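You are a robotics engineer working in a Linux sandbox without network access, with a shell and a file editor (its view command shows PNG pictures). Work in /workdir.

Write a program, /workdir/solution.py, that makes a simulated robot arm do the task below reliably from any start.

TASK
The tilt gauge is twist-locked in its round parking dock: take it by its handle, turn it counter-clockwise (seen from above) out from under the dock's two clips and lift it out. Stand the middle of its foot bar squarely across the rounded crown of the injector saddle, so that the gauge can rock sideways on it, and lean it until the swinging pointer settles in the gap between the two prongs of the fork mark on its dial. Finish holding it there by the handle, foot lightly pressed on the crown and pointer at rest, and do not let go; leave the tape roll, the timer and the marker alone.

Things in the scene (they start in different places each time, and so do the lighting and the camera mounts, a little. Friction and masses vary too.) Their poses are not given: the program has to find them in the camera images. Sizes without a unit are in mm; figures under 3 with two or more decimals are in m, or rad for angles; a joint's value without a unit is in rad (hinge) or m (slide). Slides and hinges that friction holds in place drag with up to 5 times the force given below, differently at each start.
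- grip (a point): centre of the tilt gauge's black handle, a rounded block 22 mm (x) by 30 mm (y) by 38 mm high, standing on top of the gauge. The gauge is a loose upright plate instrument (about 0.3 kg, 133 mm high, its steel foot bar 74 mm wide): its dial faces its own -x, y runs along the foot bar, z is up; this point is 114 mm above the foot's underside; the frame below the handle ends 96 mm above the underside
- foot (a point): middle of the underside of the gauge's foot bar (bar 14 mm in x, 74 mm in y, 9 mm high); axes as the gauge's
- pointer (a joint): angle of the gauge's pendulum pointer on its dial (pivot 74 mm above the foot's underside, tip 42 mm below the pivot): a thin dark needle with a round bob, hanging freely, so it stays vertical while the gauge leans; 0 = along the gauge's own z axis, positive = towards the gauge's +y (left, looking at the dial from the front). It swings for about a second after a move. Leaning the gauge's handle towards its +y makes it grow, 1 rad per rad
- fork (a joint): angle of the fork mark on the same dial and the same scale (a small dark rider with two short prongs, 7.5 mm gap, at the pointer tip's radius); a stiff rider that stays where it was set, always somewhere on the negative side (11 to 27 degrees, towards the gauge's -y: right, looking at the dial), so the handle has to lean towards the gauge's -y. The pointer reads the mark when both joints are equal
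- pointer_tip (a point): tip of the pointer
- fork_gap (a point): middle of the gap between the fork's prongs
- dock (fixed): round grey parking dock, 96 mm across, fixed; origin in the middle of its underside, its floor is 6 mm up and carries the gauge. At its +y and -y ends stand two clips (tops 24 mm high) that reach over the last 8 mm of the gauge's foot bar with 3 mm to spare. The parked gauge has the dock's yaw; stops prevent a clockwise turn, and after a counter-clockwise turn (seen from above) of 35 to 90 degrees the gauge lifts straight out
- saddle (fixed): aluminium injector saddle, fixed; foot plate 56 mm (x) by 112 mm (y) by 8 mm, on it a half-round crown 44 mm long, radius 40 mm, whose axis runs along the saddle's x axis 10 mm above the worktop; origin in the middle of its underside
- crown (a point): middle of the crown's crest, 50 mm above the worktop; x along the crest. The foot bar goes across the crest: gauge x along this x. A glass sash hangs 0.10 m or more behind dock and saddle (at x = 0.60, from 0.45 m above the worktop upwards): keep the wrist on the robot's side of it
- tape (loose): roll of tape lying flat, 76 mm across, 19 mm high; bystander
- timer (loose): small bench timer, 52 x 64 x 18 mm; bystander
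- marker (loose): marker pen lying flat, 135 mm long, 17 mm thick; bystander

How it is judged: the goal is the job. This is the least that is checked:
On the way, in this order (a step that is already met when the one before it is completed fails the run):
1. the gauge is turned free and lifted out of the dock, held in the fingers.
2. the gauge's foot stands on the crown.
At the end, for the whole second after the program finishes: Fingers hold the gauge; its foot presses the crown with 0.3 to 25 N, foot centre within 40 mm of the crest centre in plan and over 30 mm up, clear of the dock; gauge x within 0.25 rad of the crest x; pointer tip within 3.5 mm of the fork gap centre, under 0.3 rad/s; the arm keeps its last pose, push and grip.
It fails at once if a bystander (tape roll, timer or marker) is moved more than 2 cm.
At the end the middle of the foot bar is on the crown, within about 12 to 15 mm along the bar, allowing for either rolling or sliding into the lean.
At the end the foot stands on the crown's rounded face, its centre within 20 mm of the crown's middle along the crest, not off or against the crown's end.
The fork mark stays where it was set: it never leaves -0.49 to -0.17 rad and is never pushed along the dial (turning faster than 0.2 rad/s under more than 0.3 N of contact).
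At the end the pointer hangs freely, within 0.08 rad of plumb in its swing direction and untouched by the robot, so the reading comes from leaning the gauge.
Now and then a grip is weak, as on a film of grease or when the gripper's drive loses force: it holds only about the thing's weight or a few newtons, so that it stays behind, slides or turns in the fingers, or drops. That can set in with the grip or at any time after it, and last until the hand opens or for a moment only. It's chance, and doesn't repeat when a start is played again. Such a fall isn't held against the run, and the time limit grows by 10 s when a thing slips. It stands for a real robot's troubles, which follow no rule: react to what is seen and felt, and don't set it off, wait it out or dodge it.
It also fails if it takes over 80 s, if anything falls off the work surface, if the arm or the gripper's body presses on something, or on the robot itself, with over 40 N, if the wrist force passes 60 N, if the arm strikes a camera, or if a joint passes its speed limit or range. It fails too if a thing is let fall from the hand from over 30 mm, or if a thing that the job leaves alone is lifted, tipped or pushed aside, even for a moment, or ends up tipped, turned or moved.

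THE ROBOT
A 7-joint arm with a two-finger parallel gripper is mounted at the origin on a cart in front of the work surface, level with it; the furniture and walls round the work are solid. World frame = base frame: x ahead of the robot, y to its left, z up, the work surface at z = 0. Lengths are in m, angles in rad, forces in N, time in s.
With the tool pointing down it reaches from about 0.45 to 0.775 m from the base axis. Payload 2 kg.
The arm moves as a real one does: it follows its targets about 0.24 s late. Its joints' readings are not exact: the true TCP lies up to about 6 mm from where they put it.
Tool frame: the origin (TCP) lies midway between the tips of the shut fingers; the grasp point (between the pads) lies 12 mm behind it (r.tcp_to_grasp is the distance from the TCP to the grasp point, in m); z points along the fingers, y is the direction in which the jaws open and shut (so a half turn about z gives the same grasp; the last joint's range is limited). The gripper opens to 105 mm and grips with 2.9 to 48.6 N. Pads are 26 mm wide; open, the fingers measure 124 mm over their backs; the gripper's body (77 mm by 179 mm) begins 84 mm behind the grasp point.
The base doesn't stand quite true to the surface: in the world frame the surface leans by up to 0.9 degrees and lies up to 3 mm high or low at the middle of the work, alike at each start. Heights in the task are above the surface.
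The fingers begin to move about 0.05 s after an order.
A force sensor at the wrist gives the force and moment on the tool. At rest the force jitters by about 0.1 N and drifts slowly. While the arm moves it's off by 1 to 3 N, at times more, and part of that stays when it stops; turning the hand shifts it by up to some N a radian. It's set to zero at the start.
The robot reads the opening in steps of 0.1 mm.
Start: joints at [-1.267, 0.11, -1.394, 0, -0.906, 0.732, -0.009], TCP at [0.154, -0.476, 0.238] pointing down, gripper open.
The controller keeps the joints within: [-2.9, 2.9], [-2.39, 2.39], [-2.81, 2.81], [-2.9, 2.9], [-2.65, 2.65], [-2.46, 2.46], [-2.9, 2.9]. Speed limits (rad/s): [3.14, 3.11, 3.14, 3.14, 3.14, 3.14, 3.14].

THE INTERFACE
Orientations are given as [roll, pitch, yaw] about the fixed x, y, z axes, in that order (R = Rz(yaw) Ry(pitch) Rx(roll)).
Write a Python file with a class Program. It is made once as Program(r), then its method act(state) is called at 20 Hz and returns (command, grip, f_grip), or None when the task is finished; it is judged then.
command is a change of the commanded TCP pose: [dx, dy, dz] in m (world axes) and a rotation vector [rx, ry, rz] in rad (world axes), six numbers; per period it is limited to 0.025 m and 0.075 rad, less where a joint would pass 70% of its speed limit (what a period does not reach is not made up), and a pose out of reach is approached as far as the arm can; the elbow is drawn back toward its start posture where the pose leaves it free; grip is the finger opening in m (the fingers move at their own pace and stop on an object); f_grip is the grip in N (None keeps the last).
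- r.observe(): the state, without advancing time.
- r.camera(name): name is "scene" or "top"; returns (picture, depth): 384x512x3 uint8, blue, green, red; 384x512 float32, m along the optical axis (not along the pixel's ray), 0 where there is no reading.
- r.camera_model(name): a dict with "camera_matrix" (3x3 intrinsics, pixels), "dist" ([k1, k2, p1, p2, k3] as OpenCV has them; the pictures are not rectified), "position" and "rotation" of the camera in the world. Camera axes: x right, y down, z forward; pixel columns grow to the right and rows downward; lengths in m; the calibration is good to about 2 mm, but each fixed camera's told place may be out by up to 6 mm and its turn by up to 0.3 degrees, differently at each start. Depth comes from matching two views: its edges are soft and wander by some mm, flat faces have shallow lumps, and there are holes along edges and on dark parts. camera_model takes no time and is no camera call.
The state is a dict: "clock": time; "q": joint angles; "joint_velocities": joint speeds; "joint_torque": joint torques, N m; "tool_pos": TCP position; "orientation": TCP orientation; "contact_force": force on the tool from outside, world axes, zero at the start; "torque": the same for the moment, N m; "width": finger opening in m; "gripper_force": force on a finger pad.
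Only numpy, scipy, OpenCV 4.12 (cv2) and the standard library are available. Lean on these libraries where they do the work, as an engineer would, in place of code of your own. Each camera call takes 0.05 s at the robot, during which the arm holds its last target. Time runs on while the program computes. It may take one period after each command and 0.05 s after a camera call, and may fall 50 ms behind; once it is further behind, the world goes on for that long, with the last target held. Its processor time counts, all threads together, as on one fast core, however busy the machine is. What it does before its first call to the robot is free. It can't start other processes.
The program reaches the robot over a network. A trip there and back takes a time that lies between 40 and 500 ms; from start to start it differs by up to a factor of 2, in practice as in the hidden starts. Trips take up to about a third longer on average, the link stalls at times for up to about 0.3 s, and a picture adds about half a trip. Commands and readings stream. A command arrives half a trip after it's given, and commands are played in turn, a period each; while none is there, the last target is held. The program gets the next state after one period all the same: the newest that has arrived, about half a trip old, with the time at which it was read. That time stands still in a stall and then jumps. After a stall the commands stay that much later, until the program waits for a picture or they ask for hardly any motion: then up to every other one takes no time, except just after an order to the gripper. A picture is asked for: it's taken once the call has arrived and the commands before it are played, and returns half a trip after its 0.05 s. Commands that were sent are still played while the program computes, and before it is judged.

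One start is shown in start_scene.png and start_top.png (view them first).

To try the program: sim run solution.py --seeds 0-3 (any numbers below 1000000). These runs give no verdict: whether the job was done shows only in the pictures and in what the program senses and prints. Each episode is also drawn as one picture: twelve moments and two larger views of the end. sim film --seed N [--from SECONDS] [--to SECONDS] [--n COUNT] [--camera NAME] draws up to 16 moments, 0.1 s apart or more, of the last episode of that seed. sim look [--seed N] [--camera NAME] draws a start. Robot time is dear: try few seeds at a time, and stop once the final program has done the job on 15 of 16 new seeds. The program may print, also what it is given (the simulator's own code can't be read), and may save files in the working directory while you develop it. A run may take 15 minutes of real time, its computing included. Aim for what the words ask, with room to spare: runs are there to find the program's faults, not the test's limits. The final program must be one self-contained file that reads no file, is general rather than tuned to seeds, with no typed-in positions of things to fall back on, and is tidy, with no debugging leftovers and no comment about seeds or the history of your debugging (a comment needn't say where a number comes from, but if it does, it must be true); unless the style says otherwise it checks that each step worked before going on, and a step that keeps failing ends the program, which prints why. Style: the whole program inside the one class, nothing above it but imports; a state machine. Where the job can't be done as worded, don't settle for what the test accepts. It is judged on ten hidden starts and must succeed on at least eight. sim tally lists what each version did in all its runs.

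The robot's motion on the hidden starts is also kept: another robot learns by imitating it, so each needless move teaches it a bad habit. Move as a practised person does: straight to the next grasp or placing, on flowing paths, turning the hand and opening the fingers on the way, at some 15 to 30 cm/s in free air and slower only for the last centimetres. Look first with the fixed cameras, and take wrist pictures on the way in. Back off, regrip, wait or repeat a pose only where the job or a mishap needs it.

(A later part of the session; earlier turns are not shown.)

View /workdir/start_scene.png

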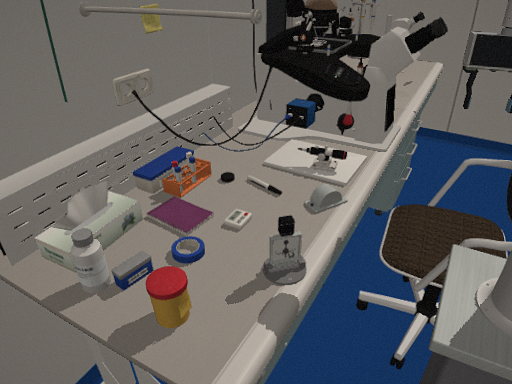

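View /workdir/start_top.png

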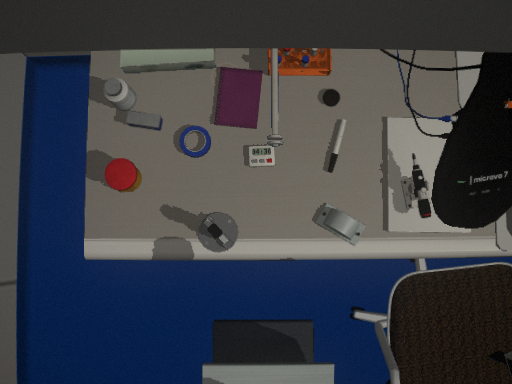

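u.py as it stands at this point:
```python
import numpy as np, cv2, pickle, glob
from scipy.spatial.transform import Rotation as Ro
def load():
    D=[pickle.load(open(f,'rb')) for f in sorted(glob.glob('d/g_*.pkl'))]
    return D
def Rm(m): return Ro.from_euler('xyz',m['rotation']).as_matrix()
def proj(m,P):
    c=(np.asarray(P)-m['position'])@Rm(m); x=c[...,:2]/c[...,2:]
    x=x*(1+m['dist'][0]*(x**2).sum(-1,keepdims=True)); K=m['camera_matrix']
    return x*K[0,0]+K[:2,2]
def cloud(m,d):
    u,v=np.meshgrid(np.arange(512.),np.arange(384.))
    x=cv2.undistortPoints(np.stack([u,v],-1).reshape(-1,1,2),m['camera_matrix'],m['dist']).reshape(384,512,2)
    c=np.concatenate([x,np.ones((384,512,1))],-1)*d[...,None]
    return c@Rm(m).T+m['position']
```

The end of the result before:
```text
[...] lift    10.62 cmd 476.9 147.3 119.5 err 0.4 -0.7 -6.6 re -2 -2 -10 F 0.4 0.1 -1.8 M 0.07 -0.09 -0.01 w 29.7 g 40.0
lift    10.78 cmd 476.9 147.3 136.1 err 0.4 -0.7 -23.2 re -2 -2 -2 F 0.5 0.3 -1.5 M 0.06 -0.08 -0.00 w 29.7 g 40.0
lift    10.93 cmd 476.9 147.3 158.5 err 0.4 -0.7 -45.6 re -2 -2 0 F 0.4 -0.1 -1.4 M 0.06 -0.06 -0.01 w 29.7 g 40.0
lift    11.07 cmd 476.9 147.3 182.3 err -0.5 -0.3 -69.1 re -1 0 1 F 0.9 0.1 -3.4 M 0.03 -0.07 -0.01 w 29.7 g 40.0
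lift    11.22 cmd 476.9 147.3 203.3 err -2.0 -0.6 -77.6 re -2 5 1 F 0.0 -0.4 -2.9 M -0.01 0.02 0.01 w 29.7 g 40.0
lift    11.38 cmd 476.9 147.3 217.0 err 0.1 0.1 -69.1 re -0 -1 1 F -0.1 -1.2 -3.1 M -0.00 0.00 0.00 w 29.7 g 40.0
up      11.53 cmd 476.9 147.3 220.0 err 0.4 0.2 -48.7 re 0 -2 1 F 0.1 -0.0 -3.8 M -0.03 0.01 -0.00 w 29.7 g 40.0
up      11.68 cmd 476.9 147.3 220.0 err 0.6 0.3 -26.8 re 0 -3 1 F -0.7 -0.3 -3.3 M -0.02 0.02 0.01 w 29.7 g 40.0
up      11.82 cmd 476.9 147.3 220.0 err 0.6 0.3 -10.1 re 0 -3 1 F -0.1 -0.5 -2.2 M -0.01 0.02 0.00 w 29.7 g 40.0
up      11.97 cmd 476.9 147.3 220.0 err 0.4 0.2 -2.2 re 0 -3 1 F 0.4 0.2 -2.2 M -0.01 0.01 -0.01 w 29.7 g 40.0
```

```bash
cd /workdir; cat > v5.py <<'E'
from u import *
rows=[];r2=[]
for f in sorted(glob.glob('d/r_*')):
    d=pickle.load(open(f,'rb'));T=[]
    for tag,n,im,dp,m,st in d['pics']:
        u,v=proj(m,st['tool_pos']-[0,0,.04]).astype(int)
        if tag=='show':
            T.append(cv2.resize(cv2.getRectSubPix(im,(130,220),(float(u),float(v))),None,fx=3,fy=3,interpolation=cv2.INTER_CUBIC))
        if tag in('pre','firm'):
            r2.append(cv2.resize(cv2.getRectSubPix(im,(78,120),(float(u),float(v-20))),None,fx=5,fy=5,interpolation=cv2.INTER_CUBIC))
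    rows.append(np.hstack(T))
cv2.imwrite('a.png',np.vstack(rows));cv2.imwrite('b.png',np.hstack(r2))
E
python3 v5.py
```

View /workdir/a.png

View /workdir/b.png

View /workdir/pics/film_28_2.png

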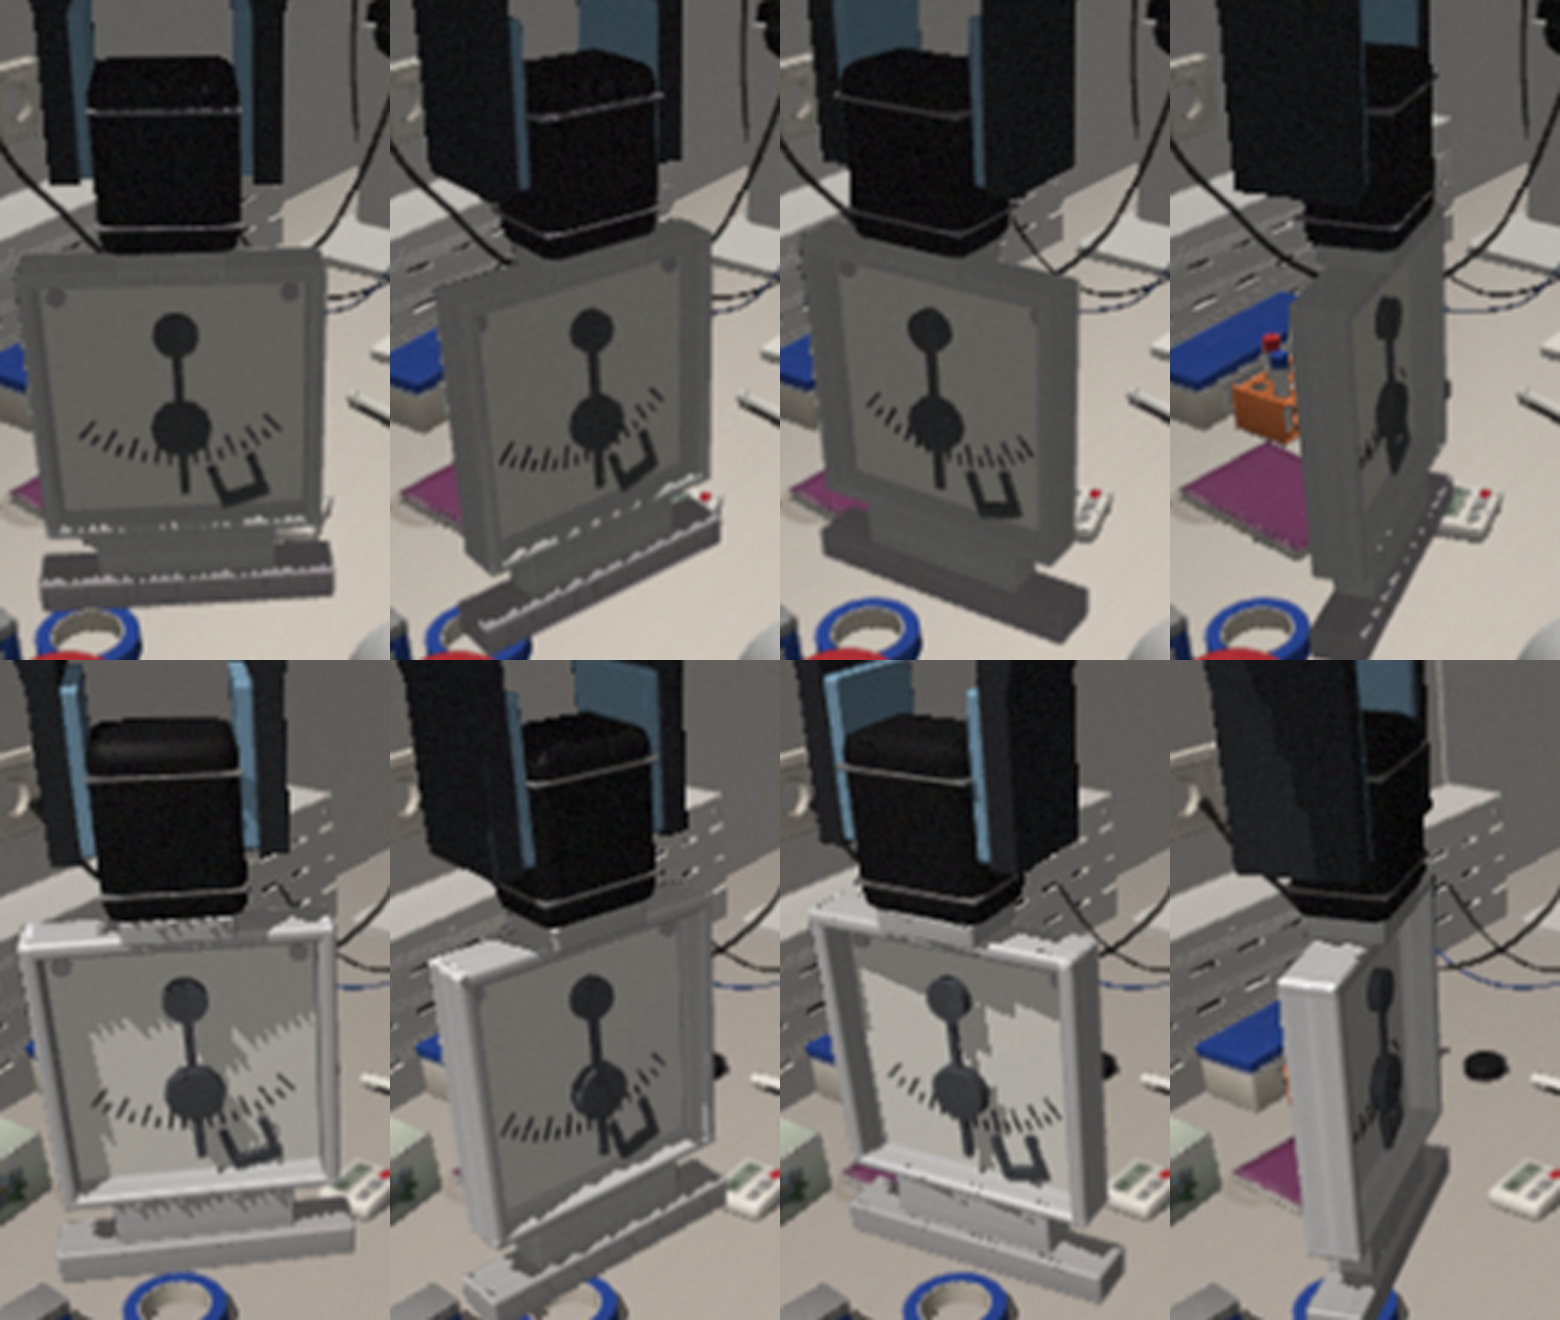

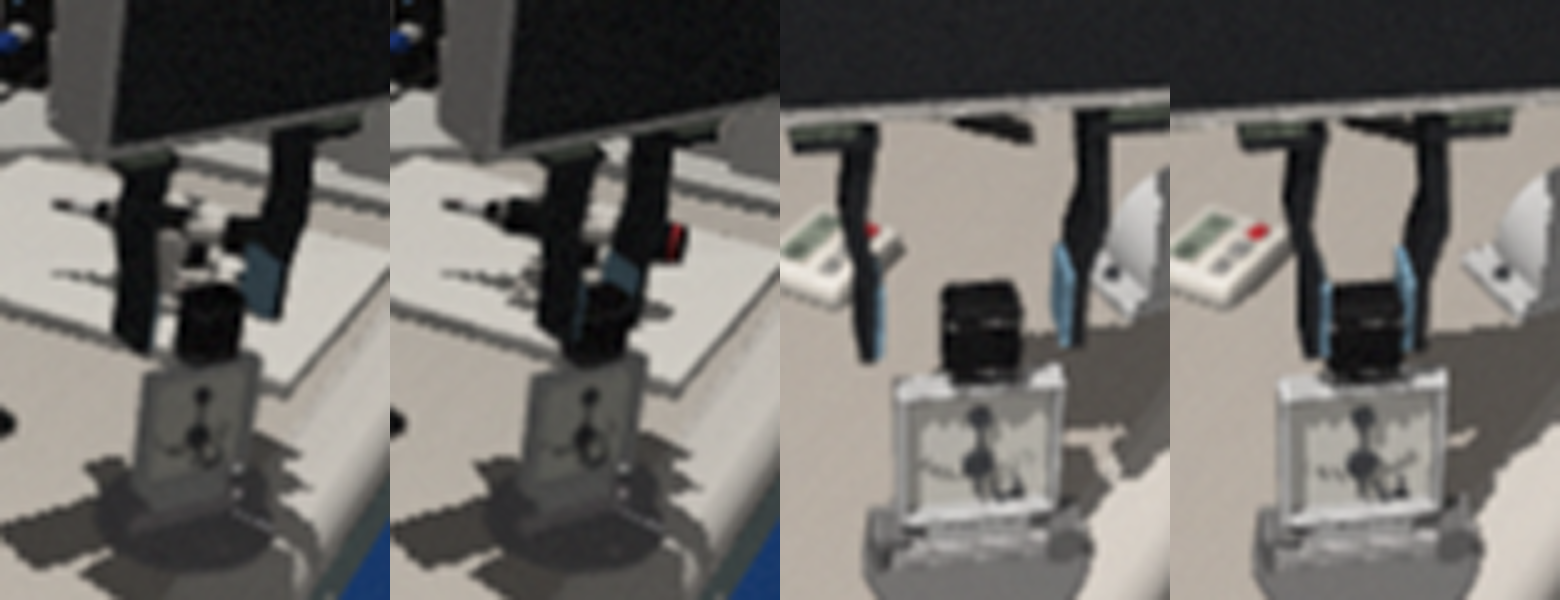

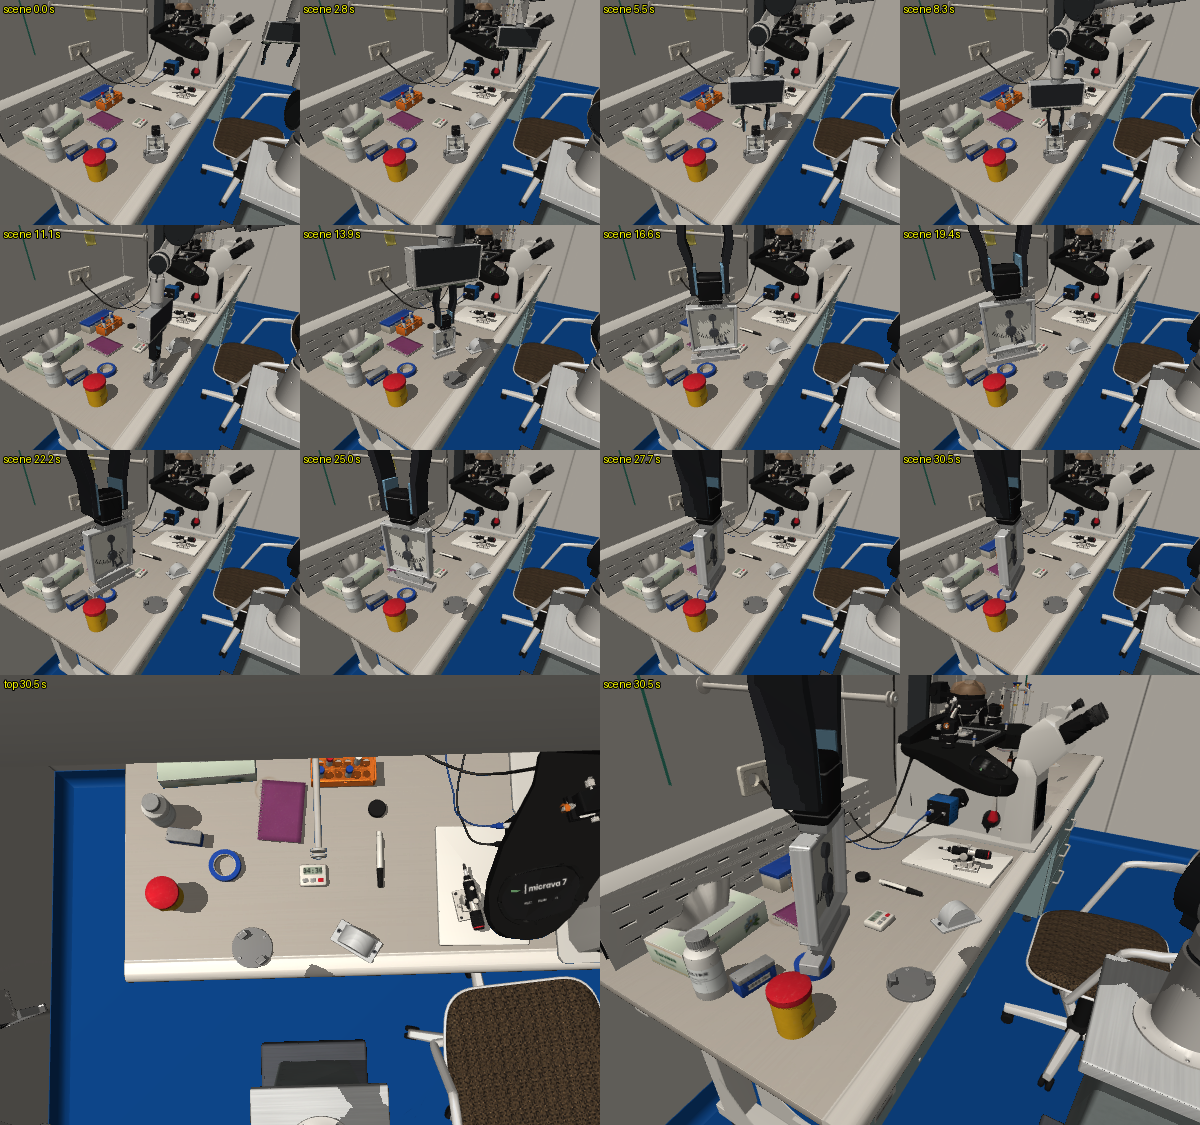

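```bash
cd /workdir; cat > v6.py <<'E'
from u import *
from scipy.optimize import least_squares
np.set_printoptions(suppress=True,precision=3,linewidth=200)
d=pickle.load(open(sorted(glob.glob('d/r_*'))[0],'rb'))
V=[p for p in d['pics'] if p[0]=='show']
names='hub bobr bobl nw tip gap pw f0 f1 bw t0 t1 tw tstep xf xt fork'.split()
g0=np.array([5,7,25,1,42,3.75,2,37,48,2,30,35,.5,.0873,0,3,.3])
def pose(v,q):
    st=v[5];R=Ro.from_euler('xyz',st['orientation'])*Ro.from_euler('y',np.pi)
    return st['tool_pos']+R.apply(np.array([-3,0,-31])*1e-3+q[:3]*1e-3),(R*Ro.from_rotvec(q[3:6])).as_matrix()
def hit(v,q,px,x):
    m=v[4];o,R=pose(v,q);r=np.c_[cv2.undistortPoints(px[:,None].astype(float),m['camera_matrix'],m['dist'])[:,0],np.ones(len(px))]@Rm(m).T@R
    c=(m['position']-o)@R*1e3; return (c+r*((x-c[0])/r[:,:1]))[:,1:]
def rot(p,a): return p[:,0]*np.cos(a)+p[:,1]*np.sin(a), p[:,0]*np.sin(a)-p[:,1]*np.cos(a)
def model(v,q,g,px,s):
    G=dict(zip(names,g)); box=lambda a,b,w,l,h:np.maximum(abs(a)-w,np.maximum(l-b,b-h))
    a,b=rot(hit(v,q,px,0),q[6]); D=np.minimum.reduce([np.hypot(a,b)-G['hub'],np.hypot(a,b-G['bobl'])-G['bobr'],box(a,b,G['nw'],0,G['tip'])])
    a,b=rot(hit(v,q,px,G['xf']),-G['fork']); D=np.minimum.reduce([D,box(abs(a)-G['gap']-G['pw']/2,b,G['pw']/2,G['f0'],G['f1']),box(a,b,G['gap']+G['pw'],G['f1']-G['bw'],G['f1'])])
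    a,b=rot(hit(v,q,px,G['xt']),0); an=np.arctan2(a,b);r=np.hypot(a,b); k=np.clip(np.round(an/G['tstep']),-NT,NT)
    D=np.minimum(D,box((an-k*G['tstep'])*r,r,G['tw'],G['t0'],G['t1']))
    return 1/(1+np.exp(np.clip(D/s,-30,30)))
T=[];Q=[];PX=[]
for v in V:
    Y,Zz=np.meshgrid(np.arange(45,-45,-.125),np.arange(35,-85,-.125))
    q=np.zeros(7)
    for it in range(2):
        o,R=pose(v,q); uv=proj(v[4],o+np.stack([0*Y,Y,Zz],-1)@R.T*1e-3).astype('f4'); t=cv2.remap(v[2],uv[...,0],uv[...,1],cv2.INTER_CUBIC)
        if it==0:
            b=cv2.GaussianBlur(t.mean(-1),(0,0),25); b[np.hypot(Y,Zz)>12]=999; i=np.unravel_index(b.argmin(),b.shape); q[1:3]=Y[i],Zz[i]
    k=(abs(Y)<27)&(Zz<8)&(Zz>-49); PX.append(np.unique(uv[k].round().astype(int),axis=0)); Q.append(q)
    t=cv2.convertScaleAbs(t,alpha=2); t[::4,40::80]=(0,0,255); t[40::80,::4]=(0,0,255); T.append(t)
cv2.imwrite('a.png',np.hstack([T[0],T[2]]))
NT=8
def unpack(x): return x[:len(g0)],x[len(g0):].reshape(3,7)
def res(x,s):
    g,q=unpack(x);o=[]
    for i in range(3):
        M=model(V[i],q[i],g,PX[i],s);I=V[i][2].mean(-1)[PX[i][:,1],PX[i][:,0]];A=np.c_[M,np.ones(len(M))]
        o+= [A@np.linalg.lstsq(A,I,rcond=None)[0]-I,q[i,3:6]*2000,(q[i,3:6]-q[0,3:6])*2e4,[(q[i,0]-q[0,0])*10,q[i,0]*10]]
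    return np.concatenate(o)
x=np.r_[g0,np.ravel(Q[:3])]
for s in(.8,.25):
    r=least_squares(res,x,args=(s,),x_scale='jac',max_nfev=40);x=r.x
g,q=unpack(x);print(dict(zip(names,g.round(3).tolist())),q,r.fun.std())
E
python3 v6.py
```

View /workdir/a.png

```text
{'hub': 5.623, 'bobr': 7.6, 'bobl': 24.572, 'nw': 1.289, 'tip': 43.161, 'gap': 3.89, 'pw': 2.572, 'f0': 38.365, 'f1': 51.945, 'bw': 4.911, 't0': 32.593, 't1': 37.966, 'tw': 0.447, 'tstep': 0.088, 'xf': 4.374, 'xt': 5.194, 'fork': 0.313} [[ 0.29   4.716 -8.402  0.003  0.021 -0.004 -0.01 ]
 [ 0.941 -0.255 -7.854  0.003  0.022 -0.005  0.   ]
 [-0.663  3.591  3.869  0.003  0.021 -0.004 -0.197]] 17.684664343400723
```

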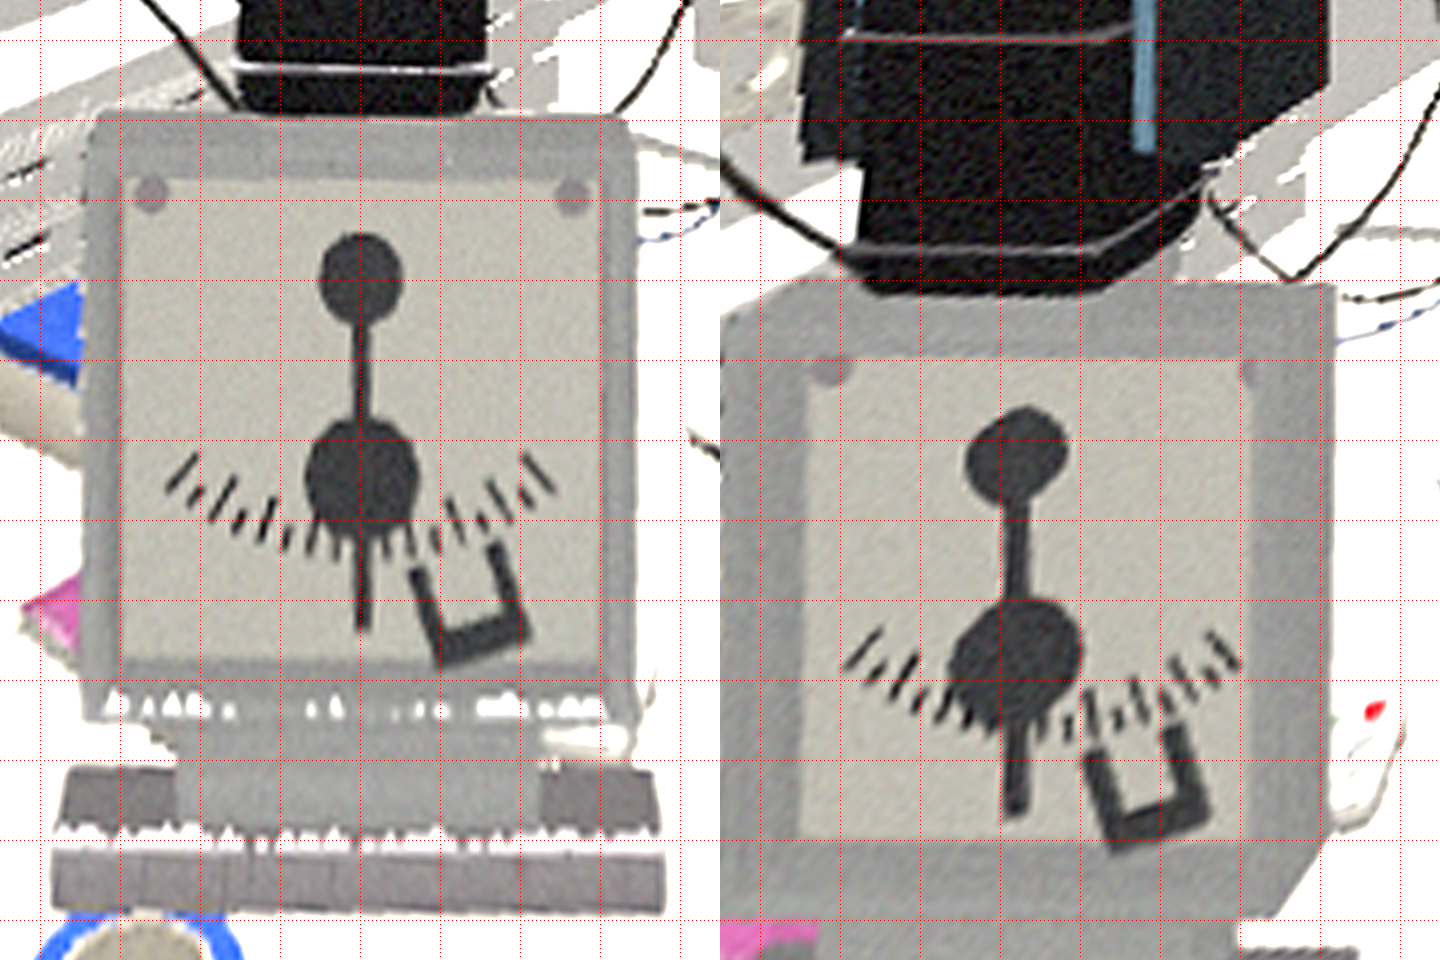

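```bash
cd /workdir; python3 - <<'E'
s=open('v6.py').read()
s=s.replace("[-3,0,-31]","[-3,0,-39]").replace("xt fork'","xt fork th tb tn tf ts'").replace("0,3,.3])","0,3,.3,1.5,1.5,.7,.7,33])")
s=s.replace("""    a,b=rot(hit(v,q,px,0),q[6]); D=np.minimum.reduce([np.hypot(a,b)-G['hub'],np.hypot(a,b-G['bobl'])-G['bobr'],box(a,b,G['nw'],0,G['tip'])])
    a,b=rot(hit(v,q,px,G['xf']),-G['fork']);""","""    D=np.full(len(px),99.)
    for e in(-1,0,1):
      a,b=rot(hit(v,q,px,e*G['th']),q[6]); D=np.minimum(D,np.hypot(a,b)-G['hub'])
      a,b=rot(hit(v,q,px,e*G['tb']),q[6]); D=np.minimum(D,np.hypot(a,b-G['bobl'])-G['bobr'])
      a,b=rot(hit(v,q,px,e*G['tn']),q[6]); D=np.minimum(D,box(a,b,G['nw'],0,G['tip']))
      a,b=rot(hit(v,q,px,G['xf']+e*G['tf']),-G['fork']);""").replace("G['t0'],G['t1']","np.where(k%2,G['ts'],G['t0']),G['t1']").replace("Zz>-49","Zz>-47").replace("abs(Y)<27","abs(Y)<25")
s=s.replace("cv2.imwrite('a.png',np.hstack([T[0],T[2]]))","")
s+='''
T=[]
for i in range(4):
    v=V[i]; qq=q[i] if i<3 else q[1]+[2,-3.5,0,0,0,0,0]; o,R=pose(v,qq); o=o+R@[.004,0,-.074]
    c=proj(v[4],o+R@[0,0,.065]).astype(int)-[65,105]; t=cv2.resize(cv2.convertScaleAbs(v[2][c[1]:c[1]+210,c[0]:c[0]+130],alpha=1.6,beta=20),None,fx=4,fy=4,interpolation=cv2.INTER_CUBIC)
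    for lo,hi in(((-7,-37,0),(7,37,9)),((-6,-34,20),(6,34,92)),((-11,-15,95),(11,15,133))):
        import itertools
        C=np.array(list(itertools.product(*zip(lo,hi))))*1e-3; uv=((proj(v[4],o+C@R.T)-c+.5)*4).astype(int)
        for a in range(8):
            for b in(1,2,4):
                if not a&b: cv2.line(t,tuple(uv[a].tolist()),tuple(uv[a|b].tolist()),(0,0,255))
    T.append(t)
cv2.imwrite('a.png',np.hstack(T))
'''
open('v6.py','w').write(s)
E
python3 v6.py
cat > kin.py <<'E'
from u import *
from scipy.optimize import least_squares
np.set_printoptions(suppress=True,precision=3,linewidth=200)
L=[x[1] for f in glob.glob('d/r_*') for x in pickle.load(open(f,'rb'))['log'][::25]]
for s in L[:22]: print(s['q'],s['tool_pos'],np.hypot(*s['tool_pos'][:2]).round(3))
E
python3 kin.py
```

View /workdir/a.png

```text
{'hub': 5.132, 'bobr': 7.059, 'bobl': 25.154, 'nw': 1.094, 'tip': 43.775, 'gap': 4.087, 'pw': 2.233, 'f0': 39.202, 'f1': 51.878, 'bw': 3.88, 't0': 32.361, 't1': 38.499, 'tw': 0.534, 'tstep': 0.087, 'xf': 3.57, 'xt': 4.761, 'fork': 0.311, 'th': 1.536, 'tb': 1.651, 'tn': 0.643, 'tf': 0.654, 'ts': 35.546} [[ 2.182  4.751 -1.229  0.003  0.005 -0.006 -0.009]
 [ 3.588 -2.125 -1.489  0.003  0.005 -0.006 -0.012]
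 [-2.74   9.321 -0.926  0.003  0.006 -0.006 -0.007]] 4.101364746007623
[-1.267  0.111 -1.395  0.    -0.906  0.732 -0.009] [ 0.154 -0.475  0.238] 0.5
[-1.126  0.11  -1.413  0.    -0.902  0.717  0.03 ] [ 0.219 -0.449  0.23 ] 0.499
[-0.643  0.11  -1.475  0.    -0.885  0.668  0.164] [ 0.4   -0.294  0.203] 0.497
[-0.301  0.117 -1.517  0.    -0.871  0.635  0.259] [ 0.474 -0.142  0.181] 0.495
[-0.292  0.166 -1.62   0.    -0.816  0.538  0.261] [ 0.475 -0.138  0.114] 0.495
[-0.292  0.167 -1.622 -0.001 -0.815  0.537  0.262] [ 0.475 -0.138  0.114] 0.495
[-0.292  0.167 -1.622 -0.001 -0.814  0.537  0.242] [ 0.475 -0.139  0.114] 0.495
[-0.292  0.166 -1.622  0.002 -0.811  0.537 -0.641] [ 0.477 -0.138  0.114] 0.496
[-0.292  0.11  -1.495  0.002 -0.878  0.657 -0.69 ] [ 0.476 -0.137  0.194] 0.495
[-0.221  0.064 -1.447  0.001 -0.915  0.706 -0.533] [ 0.475 -0.102  0.236] 0.486
[ 0.426  0.093 -1.21  -0.001 -0.957  0.881  0.74 ] [0.447 0.207 0.328] 0.493
[ 0.678  0.283 -0.895 -0.002 -0.897  1.067  1.275] [0.43  0.351 0.379] 0.555
[ 0.921  0.605 -0.262 -0.002 -0.664  1.61   1.792] [0.366 0.488 0.49 ] 0.61
[ 0.94   0.628 -0.246 -0.002 -0.509  1.76   1.839] [0.36  0.5   0.501] 0.616
[ 0.94   0.621 -0.26  -0.002 -0.493  1.767  1.547] [0.36  0.5   0.501] 0.616
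[ 0.94   0.619 -0.266 -0.002 -0.487  1.77   1.239] [0.36  0.5   0.501] 0.616
[ 0.94   0.618 -0.267 -0.002 -0.486  1.771  1.314] [0.36  0.5   0.501] 0.616
[ 0.94   0.618 -0.267 -0.002 -0.484  1.775  2.264] [0.36  0.499 0.501] 0.615
[ 0.94   0.62  -0.265 -0.001 -0.483  1.775  2.439] [0.36  0.5   0.501] 0.616
[ 0.94   0.62  -0.264 -0.001 -0.482  1.776  1.761] [0.36  0.5   0.501] 0.616
[ 0.94   0.62  -0.264 -0.001 -0.482  1.772  0.646] [0.361 0.501 0.501] 0.617
[-1.267  0.111 -1.395  0.    -0.906  0.732 -0.009] [ 0.154 -0.475  0.238] 0.5
```

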